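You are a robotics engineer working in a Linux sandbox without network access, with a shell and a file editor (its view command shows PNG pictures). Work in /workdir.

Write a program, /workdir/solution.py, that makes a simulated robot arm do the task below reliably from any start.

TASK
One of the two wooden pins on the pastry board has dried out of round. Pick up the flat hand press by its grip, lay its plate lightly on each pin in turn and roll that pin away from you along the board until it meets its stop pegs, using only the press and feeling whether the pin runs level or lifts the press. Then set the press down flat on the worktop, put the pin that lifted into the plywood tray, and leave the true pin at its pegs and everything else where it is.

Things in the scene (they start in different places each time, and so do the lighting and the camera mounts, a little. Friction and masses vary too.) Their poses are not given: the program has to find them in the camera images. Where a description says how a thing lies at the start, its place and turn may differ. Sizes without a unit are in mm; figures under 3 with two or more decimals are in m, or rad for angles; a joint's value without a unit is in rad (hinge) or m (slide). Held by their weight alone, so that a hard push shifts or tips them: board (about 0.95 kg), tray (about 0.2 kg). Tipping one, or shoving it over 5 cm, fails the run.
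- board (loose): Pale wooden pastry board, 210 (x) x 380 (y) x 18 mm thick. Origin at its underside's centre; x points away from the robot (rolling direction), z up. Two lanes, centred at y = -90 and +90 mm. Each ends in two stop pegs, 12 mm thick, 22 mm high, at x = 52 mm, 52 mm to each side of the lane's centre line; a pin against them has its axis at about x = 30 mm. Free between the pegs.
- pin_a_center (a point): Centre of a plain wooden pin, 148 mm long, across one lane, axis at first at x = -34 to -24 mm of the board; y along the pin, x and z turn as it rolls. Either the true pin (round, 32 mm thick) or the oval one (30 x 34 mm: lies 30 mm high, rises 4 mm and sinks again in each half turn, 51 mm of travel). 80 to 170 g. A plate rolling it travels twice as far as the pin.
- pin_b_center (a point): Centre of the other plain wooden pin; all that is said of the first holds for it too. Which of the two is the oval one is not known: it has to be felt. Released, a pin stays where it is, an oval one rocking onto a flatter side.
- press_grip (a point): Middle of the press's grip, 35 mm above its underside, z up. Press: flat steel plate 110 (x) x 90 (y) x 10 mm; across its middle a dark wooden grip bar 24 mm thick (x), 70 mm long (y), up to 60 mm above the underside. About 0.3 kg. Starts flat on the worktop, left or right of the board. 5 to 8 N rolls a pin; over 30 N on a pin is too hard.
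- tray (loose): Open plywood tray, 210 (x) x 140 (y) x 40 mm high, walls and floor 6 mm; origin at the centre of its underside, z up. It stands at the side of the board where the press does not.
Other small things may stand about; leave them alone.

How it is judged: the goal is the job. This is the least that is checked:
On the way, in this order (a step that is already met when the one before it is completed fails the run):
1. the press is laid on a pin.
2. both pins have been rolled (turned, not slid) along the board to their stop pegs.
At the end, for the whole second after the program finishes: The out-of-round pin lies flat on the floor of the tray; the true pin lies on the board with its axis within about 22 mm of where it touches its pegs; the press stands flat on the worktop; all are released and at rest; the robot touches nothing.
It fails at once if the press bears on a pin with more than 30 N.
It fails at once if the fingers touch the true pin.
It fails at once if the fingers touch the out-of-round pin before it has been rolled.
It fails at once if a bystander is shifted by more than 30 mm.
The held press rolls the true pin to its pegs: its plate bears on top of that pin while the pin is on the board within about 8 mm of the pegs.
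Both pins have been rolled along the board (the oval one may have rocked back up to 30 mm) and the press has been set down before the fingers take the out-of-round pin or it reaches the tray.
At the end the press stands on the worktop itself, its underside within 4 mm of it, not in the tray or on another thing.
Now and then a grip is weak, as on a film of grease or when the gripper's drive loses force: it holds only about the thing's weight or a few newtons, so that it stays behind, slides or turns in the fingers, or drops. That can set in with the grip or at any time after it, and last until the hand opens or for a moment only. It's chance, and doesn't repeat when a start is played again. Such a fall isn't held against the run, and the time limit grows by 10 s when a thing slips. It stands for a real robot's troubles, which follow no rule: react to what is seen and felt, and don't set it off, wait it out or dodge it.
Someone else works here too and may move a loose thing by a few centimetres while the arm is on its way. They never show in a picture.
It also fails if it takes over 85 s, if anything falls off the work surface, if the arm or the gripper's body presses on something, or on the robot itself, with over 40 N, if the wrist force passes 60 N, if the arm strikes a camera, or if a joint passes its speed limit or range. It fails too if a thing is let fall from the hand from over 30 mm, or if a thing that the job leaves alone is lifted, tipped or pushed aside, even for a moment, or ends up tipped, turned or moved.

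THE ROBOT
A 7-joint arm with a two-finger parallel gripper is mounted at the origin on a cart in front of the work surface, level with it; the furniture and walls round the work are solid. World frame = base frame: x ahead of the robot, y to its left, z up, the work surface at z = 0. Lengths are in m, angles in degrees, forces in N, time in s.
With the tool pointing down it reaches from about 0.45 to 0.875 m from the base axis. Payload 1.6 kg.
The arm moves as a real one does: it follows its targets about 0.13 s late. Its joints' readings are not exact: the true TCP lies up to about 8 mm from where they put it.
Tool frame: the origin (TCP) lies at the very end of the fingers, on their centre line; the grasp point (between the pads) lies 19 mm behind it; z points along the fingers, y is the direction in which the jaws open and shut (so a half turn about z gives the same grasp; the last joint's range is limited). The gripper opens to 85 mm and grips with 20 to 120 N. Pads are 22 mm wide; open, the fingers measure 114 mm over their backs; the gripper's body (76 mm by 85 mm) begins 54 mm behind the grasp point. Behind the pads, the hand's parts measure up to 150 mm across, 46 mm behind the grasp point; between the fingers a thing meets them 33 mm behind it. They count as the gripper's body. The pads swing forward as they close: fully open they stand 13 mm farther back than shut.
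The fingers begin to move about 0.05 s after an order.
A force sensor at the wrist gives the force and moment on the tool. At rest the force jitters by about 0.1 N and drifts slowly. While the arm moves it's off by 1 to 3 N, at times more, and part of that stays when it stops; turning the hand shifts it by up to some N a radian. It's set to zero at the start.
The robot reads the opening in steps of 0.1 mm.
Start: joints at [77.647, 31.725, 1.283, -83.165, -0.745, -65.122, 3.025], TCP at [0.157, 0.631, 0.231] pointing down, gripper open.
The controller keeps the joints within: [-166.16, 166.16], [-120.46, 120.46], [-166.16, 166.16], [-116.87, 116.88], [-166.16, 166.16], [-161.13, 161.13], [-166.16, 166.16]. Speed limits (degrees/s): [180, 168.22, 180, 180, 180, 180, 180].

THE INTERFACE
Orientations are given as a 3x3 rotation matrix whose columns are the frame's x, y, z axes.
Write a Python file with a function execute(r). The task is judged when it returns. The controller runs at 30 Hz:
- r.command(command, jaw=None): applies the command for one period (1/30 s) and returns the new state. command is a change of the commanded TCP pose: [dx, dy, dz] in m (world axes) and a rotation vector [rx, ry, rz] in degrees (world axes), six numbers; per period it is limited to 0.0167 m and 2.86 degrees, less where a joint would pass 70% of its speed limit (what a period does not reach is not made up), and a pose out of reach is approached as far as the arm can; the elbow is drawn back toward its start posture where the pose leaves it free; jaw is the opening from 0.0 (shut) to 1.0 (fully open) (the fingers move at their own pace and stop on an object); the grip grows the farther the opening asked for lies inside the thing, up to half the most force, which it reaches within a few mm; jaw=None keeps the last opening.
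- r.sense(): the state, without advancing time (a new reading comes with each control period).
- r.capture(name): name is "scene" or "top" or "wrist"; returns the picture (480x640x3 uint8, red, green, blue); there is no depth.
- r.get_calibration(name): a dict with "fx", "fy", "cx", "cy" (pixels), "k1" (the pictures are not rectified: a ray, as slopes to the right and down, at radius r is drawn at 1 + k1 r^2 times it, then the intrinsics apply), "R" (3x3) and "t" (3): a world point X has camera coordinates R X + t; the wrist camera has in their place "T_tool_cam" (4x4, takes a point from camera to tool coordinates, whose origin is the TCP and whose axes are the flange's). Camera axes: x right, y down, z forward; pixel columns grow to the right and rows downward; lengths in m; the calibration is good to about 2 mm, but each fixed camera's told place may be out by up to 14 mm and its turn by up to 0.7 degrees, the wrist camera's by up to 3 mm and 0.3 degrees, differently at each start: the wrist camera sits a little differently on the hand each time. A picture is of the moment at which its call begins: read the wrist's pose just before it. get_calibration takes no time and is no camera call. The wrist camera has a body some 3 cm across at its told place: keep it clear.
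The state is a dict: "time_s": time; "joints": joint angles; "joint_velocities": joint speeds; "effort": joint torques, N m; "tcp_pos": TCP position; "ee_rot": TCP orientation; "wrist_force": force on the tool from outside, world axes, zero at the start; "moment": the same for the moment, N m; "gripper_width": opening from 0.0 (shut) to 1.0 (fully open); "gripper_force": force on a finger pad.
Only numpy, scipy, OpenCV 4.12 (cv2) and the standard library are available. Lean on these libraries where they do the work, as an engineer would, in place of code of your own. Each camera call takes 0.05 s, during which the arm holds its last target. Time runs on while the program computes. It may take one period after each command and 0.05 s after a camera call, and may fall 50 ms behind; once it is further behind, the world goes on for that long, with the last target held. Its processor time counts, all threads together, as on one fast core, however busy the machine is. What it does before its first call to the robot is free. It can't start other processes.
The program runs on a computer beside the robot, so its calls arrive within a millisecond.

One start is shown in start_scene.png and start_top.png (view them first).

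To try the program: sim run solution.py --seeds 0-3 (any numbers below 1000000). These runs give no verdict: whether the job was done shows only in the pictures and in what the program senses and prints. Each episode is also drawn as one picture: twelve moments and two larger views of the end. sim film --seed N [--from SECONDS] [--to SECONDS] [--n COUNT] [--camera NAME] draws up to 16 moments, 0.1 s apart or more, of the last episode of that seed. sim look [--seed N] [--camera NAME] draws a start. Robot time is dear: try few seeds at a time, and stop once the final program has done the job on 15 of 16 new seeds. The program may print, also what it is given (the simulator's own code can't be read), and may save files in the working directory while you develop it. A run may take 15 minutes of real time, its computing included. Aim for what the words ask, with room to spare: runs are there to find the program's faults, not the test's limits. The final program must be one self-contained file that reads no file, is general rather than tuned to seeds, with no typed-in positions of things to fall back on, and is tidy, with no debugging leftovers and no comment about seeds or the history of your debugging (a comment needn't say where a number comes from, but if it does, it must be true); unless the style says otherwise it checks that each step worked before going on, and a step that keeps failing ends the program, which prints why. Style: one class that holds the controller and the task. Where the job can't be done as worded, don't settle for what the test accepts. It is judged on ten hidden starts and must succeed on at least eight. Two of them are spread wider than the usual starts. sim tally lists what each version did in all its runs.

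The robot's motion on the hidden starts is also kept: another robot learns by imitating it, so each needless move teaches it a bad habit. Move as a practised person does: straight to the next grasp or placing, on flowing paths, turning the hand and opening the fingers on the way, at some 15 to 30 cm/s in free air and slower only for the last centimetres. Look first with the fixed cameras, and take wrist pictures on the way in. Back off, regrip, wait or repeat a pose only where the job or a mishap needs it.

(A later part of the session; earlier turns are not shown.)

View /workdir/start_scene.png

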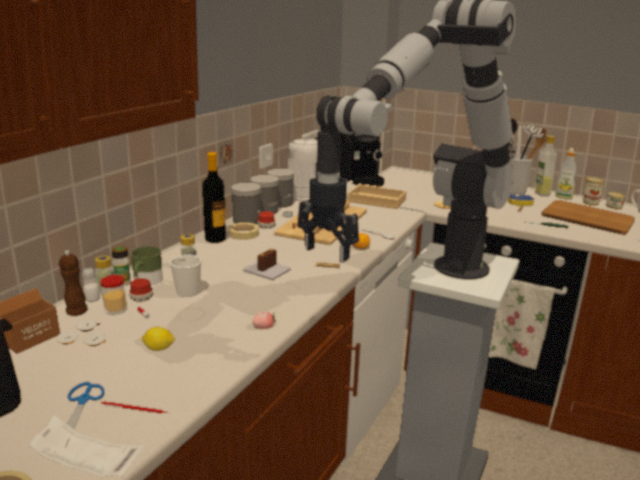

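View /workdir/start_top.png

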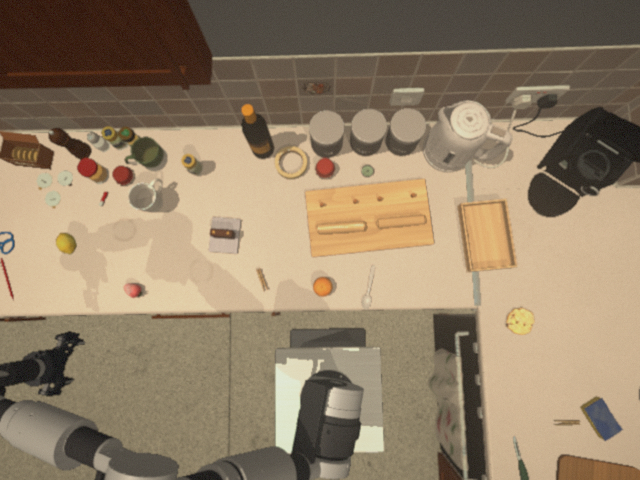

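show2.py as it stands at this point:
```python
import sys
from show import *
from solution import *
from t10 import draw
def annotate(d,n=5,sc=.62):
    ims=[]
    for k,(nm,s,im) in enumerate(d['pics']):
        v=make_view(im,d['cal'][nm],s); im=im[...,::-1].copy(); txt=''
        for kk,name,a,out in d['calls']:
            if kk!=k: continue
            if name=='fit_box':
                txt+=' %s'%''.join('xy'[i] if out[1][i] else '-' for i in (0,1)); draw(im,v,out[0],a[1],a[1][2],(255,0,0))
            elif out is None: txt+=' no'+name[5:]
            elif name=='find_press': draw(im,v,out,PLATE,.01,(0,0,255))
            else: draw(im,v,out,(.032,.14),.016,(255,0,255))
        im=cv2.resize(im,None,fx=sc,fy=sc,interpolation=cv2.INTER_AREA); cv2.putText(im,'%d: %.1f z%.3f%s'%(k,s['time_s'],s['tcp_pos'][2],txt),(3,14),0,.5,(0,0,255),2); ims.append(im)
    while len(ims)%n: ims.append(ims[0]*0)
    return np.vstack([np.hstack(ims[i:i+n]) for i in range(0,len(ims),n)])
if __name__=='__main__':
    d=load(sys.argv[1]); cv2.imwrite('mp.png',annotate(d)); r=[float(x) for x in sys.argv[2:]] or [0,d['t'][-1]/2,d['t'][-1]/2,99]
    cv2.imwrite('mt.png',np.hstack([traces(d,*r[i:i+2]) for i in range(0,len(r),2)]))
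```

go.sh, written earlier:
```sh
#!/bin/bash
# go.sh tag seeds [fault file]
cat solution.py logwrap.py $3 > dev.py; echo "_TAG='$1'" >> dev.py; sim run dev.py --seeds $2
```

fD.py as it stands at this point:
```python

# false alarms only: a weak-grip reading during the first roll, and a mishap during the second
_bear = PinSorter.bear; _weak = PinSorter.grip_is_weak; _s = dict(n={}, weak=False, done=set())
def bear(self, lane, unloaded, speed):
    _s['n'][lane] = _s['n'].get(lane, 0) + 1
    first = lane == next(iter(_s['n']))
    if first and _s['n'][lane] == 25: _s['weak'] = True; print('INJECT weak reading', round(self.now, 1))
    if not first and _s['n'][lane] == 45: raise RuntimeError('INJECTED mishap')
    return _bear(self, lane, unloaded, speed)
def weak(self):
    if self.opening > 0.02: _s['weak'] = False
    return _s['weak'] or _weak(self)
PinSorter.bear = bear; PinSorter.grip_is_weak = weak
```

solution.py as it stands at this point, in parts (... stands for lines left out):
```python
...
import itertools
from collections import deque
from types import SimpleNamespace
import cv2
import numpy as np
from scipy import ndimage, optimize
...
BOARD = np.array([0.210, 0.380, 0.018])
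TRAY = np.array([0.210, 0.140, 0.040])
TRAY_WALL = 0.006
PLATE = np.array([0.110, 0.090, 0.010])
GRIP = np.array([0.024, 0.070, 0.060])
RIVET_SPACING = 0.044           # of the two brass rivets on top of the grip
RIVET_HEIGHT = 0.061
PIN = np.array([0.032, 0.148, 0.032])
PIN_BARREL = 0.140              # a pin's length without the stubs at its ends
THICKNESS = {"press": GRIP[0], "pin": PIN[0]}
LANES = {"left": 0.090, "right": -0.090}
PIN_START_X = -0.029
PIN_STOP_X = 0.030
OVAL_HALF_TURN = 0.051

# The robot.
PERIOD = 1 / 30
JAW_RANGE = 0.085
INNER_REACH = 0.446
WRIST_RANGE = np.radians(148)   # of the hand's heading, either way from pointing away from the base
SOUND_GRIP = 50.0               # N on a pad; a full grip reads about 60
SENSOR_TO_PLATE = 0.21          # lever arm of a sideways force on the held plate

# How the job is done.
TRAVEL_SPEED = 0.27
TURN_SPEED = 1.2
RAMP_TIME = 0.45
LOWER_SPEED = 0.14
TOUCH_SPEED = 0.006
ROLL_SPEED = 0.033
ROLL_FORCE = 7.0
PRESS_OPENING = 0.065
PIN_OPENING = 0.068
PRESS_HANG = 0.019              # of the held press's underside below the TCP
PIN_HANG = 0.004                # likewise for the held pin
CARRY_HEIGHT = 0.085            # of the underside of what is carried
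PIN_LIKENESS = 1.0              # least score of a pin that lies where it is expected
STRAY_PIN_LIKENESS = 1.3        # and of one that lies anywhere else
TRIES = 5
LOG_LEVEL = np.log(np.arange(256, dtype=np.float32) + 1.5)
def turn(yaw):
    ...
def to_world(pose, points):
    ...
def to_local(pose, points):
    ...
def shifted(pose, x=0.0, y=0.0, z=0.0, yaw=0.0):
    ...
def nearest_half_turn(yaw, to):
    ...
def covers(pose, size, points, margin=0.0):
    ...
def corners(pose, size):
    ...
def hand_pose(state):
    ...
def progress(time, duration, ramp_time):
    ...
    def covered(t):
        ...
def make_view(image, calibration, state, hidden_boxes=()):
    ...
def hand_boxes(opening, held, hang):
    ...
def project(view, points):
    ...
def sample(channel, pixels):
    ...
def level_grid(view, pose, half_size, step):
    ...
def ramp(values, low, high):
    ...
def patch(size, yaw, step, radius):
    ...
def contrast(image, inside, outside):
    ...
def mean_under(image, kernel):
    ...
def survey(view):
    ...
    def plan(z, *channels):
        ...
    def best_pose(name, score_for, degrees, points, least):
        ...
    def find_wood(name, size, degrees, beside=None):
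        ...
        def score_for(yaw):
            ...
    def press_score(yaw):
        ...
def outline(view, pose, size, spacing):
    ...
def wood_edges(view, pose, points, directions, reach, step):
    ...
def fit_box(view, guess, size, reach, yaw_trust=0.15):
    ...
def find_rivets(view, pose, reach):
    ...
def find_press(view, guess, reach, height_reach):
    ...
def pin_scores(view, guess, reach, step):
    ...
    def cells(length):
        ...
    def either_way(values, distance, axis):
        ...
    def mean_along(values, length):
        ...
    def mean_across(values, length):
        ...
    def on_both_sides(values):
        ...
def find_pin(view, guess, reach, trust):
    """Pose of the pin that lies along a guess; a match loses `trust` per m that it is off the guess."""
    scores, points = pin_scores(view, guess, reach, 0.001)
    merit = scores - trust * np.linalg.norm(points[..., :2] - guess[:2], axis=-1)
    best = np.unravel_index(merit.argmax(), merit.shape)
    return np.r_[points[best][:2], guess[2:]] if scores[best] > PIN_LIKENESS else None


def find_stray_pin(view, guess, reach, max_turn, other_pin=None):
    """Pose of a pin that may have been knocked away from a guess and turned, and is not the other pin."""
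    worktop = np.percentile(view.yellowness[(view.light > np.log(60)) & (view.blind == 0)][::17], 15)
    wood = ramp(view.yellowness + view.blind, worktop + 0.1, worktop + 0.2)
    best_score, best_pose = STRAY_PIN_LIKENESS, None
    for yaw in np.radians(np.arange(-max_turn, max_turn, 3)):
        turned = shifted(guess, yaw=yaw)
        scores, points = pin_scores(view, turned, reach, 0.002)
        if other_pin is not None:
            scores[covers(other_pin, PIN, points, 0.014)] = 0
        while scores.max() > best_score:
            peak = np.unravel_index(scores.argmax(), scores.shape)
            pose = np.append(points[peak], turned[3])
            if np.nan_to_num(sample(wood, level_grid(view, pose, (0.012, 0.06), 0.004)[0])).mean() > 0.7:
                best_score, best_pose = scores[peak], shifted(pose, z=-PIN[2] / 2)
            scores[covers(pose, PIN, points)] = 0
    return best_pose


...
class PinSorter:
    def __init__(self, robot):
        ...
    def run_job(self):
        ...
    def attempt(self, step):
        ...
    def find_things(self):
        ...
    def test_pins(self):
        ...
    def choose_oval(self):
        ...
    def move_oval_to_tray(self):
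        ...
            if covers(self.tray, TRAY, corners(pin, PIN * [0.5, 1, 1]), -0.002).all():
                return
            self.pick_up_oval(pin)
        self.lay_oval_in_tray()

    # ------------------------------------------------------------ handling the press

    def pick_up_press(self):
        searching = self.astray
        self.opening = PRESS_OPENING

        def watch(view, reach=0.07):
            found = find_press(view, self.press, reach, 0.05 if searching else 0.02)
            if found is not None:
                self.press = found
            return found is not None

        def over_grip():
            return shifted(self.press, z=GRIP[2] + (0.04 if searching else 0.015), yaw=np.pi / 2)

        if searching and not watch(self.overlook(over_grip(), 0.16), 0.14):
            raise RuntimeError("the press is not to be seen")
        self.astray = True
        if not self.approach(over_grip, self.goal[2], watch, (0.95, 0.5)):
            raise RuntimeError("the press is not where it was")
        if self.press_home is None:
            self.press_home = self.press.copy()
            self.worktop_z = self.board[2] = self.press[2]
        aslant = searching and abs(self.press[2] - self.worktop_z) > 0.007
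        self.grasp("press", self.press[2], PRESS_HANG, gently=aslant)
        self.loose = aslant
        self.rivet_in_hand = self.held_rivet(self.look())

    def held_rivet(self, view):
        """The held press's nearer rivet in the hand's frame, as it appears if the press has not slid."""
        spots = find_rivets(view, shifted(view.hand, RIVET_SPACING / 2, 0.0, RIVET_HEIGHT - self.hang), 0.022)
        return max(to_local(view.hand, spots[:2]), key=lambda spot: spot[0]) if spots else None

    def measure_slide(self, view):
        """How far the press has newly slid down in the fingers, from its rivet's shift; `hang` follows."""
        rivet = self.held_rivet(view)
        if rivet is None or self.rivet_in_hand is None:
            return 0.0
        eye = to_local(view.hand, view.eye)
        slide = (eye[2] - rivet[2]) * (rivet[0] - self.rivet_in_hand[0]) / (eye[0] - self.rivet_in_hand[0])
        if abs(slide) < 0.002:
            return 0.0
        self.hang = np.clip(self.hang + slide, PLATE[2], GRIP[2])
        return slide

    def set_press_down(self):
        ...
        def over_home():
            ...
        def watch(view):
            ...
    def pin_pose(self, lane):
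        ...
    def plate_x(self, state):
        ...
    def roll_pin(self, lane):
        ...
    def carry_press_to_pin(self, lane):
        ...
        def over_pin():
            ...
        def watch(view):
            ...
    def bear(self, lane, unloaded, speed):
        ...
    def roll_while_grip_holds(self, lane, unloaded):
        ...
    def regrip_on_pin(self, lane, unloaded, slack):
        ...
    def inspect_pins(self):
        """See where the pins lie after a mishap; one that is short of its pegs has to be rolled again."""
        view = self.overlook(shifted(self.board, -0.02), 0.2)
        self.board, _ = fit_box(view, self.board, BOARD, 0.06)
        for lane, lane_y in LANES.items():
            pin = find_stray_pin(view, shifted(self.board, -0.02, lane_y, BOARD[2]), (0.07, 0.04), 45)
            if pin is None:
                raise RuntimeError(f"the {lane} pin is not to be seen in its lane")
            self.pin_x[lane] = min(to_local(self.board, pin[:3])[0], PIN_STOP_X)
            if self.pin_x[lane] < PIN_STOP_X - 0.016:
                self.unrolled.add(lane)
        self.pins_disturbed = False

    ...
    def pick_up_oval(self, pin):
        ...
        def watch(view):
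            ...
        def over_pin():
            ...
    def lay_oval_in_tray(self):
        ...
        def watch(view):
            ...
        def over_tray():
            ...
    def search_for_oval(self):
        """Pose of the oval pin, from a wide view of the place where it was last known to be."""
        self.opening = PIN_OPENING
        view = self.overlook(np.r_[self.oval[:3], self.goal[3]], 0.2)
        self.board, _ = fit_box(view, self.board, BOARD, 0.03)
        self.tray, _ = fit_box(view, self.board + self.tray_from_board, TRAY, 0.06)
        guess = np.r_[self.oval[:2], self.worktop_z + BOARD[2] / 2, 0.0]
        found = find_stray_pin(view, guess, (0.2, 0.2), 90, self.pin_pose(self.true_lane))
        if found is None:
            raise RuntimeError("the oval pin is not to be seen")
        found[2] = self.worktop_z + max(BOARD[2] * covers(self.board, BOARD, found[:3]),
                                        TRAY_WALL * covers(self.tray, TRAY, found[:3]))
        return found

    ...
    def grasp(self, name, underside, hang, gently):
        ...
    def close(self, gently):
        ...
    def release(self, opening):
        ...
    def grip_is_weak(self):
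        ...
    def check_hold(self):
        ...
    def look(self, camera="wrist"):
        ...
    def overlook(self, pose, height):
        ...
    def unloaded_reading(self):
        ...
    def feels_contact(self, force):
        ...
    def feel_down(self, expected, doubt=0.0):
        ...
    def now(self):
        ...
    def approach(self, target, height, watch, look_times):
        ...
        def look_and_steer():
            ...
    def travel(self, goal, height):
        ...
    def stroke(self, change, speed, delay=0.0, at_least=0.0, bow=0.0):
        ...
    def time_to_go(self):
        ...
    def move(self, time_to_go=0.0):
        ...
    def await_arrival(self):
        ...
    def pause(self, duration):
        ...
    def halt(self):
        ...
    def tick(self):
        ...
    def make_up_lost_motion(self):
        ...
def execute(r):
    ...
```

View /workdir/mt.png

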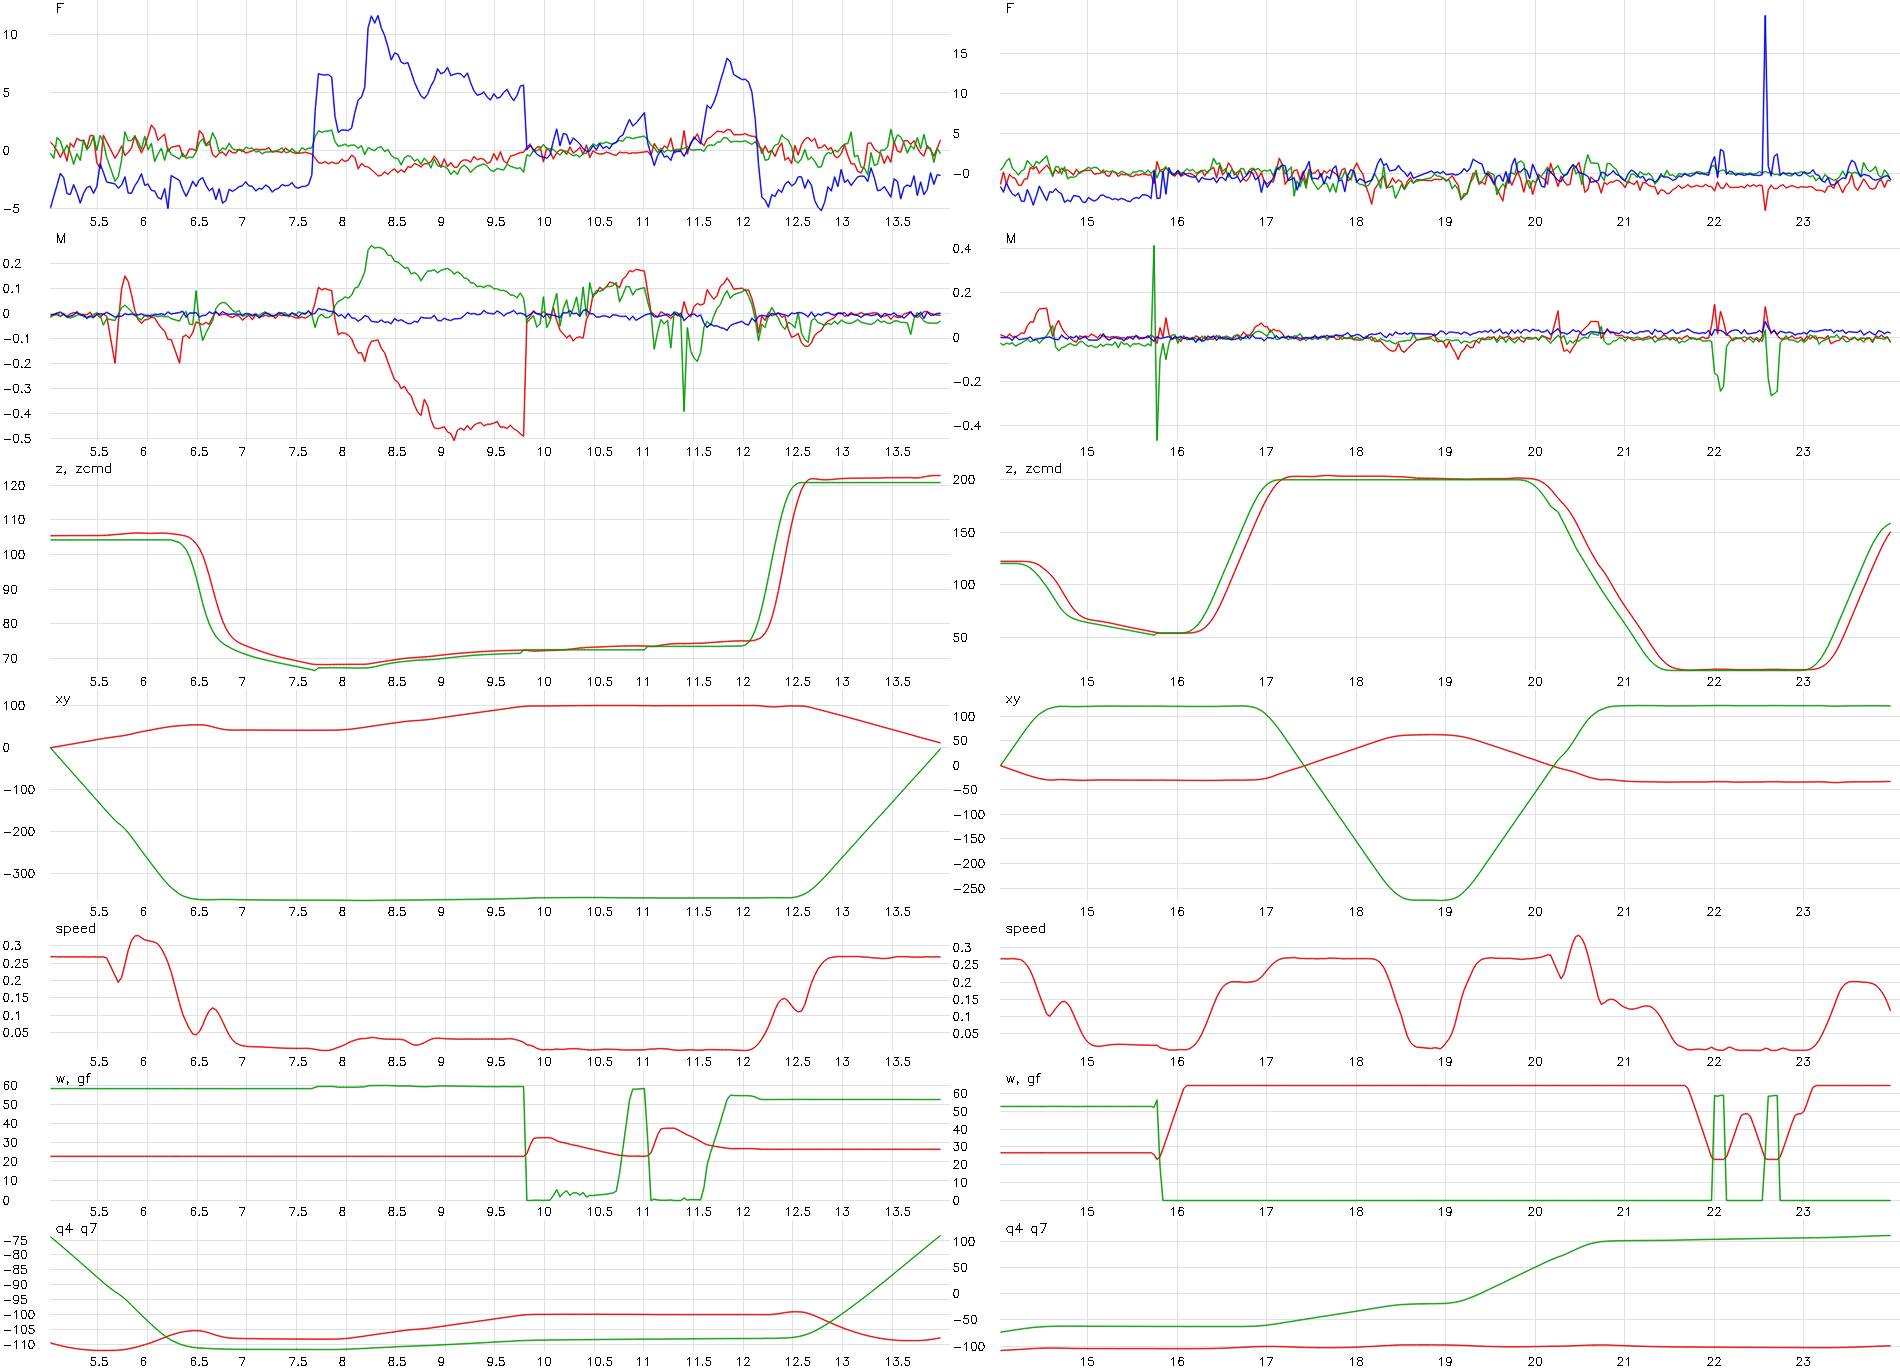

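```bash
cd /workdir && python3 - <<'EOF'
s=open('solution.py').read()
def rep(a,b):
    global s
    assert s.count(a)==1,a
    s=s.replace(a,b)
rep("SOUND_GRIP = 50.0 ","SOUND_GRIP = 55.0 ")
rep("TRIES = 5","TRIES = 6")
rep("def find_stray_pin(view, guess, reach, max_turn, other_pin=None):","def find_stray_pin(view, guess, reach, max_turn, least, other_pin=None):")
rep("best_score, best_pose = STRAY_PIN_LIKENESS, None","best_score, best_pose = least, None")
rep("""            pin = find_stray_pin(view, shifted(self.board, -0.02, lane_y, BOARD[2]), (0.07, 0.04), 45)
""","""            pin = find_stray_pin(view, shifted(self.board, -0.02, lane_y, BOARD[2]), (0.07, 0.04), 45, PIN_LIKENESS)
""")
rep("guess, (0.2, 0.2), 90, self.pin_pose","guess, (0.2, 0.2), 90, STRAY_PIN_LIKENESS, self.pin_pose")
a=s.index("    def pick_up_press("); b=s.index("    def held_rivet(")
s=s[:a]+'''    def pick_up_press(self):
        searching = self.astray
        self.opening = PRESS_OPENING
        if searching or not self.press_is_between_fingers():
            self.go_to_press(searching)
        if self.press_home is None:
            self.press_home = self.press.copy()
            self.worktop_z = self.board[2] = self.press[2]
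        aslant = searching and abs(self.press[2] - self.worktop_z) > 0.007
        self.astray = True
        self.grasp("press", self.press[2], PRESS_HANG, gently=aslant)
        self.loose = aslant
        self.rivet_in_hand = self.held_rivet(self.look())

    def press_is_between_fingers(self):
        """Whether the press has just been set down and can be gripped anew without leaving it."""
        self.hang = self.goal[2] - self.worktop_z
        if self.hang > GRIP[2] - 0.01:
            return False
        rivet = self.held_rivet(self.look())
        return rivet is not None and np.hypot(rivet[0] - RIVET_SPACING / 2, rivet[1]) < 0.007

    def go_to_press(self, searching):
        def watch(view, reach=0.07):
            found = find_press(view, self.press, reach, 0.05 if searching else 0.02)
            if found is not None:
                self.press = found
            return found is not None

        def over_grip():
            return shifted(self.press, z=GRIP[2] + (0.04 if searching else 0.015), yaw=np.pi / 2)

        if searching and not watch(self.overlook(over_grip(), 0.16), 0.14):
            raise RuntimeError("the press is not to be seen")
        if not self.approach(over_grip, self.goal[2], watch, (0.95, 0.5)):
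            self.astray = True
            raise RuntimeError("the press is not where it was")

'''+s[b:]
open('solution.py','w').write(s)
EOF
cat > fD.py <<'EOF'

# false alarms only: weak-grip readings at lift-off and during the first roll, and a mishap during the second
_bear = PinSorter.bear; _weak = PinSorter.grip_is_weak; _s = dict(n={}, weak=False, lift=False)
def bear(self, lane, unloaded, speed):
    _s['n'][lane] = _s['n'].get(lane, 0) + 1
    first = lane == next(iter(_s['n']))
    if first and _s['n'][lane] == 25: _s['weak'] = True; print('INJECT weak reading', round(self.now, 1))
    if not first and _s['n'][lane] == 45: raise RuntimeError('INJECTED mishap')
    return _bear(self, lane, unloaded, speed)
def _fault(s, jaw):
    st = s.r.sense()
    if jaw > 0.2: _s['weak'] = False
    elif not _s['lift'] and st['gripper_force'] > 50 and st['tcp_pos'][2] > 0.025: _s['lift'] = _s['weak'] = True; print('INJECT weak at lift')
    return jaw
PinSorter.bear = bear; PinSorter.grip_is_weak = lambda self: _s['weak'] or _weak(self)
EOF
./go.sh j 9,10 fD.py
```

```text
seed 9: ran (82.53 s, 0.47 s of it while the program computed)
  peaks (forces smoothed over 0.04 s; joint_speed as a share of its limit): {'wrist_N': 19.14, 'joint_speed': 0.26}; upsets: ['press was moved 22 mm at 1.9 s']
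  printed:
    INJECT weak at lift
    4.1 s: the grip on the press has gone weak; trying again.
    7.2 s: the grip on the press has gone weak; trying again.
    INJECT weak reading 14.0
    14.0 s: the press slides in the fingers; taking a new grip.
    17.6 s: the press slides in the fingers; taking a new grip.
    21.6 s: the press does not balance on the pin; trying again.
    The right pin lifted the press by 4.3 mm over 178 mm.
    The right pin lifted the press by 3.0 mm over 48 mm.
    49.0 s: INJECTED mishap; trying again.
    The right pin lifted the press by 3.1 mm over 44 mm.
    The left pin lifted the press by 0.2 mm over 77 mm.
    The right pin is out of round.
    Done.
    LOG data/j_925305.pkl end 81.1
seed 10: ran (52.03 s, 0.28 s of it while the program computed)
  peaks (forces smoothed over 0.04 s; joint_speed as a share of its limit): {'wrist_N': 12.82, 'joint_speed': 0.38}
  printed:
    INJECT weak at lift
    4.3 s: the grip on the press has gone weak; trying again.
    INJECT weak reading 12.0
    12.0 s: the press slides in the fingers; taking a new grip.
    The right pin lifted the press by 1.1 mm over 76 mm.
    20.4 s: INJECTED mishap; trying again.
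    The left pin lifted the press by 4.1 mm over 125 mm.
    The left pin is out of round.
    Done.
    LOG data/j_703507.pkl end 50.6
seed 9 drawn, picture: /workdir/pics/film_29_9.png
seed 10 drawn, picture: /workdir/pics/film_29_10.png
2 run
```

```bash
cd /workdir && python3 show2.py data/j_703507.pkl 2 11 11 22 >/dev/null; cp mt.png mt1.png; python3 show2.py data/j_925305.pkl 2 13 13 26
```

View /workdir/mt.png

View /workdir/mp.png

View /workdir/mt1.png

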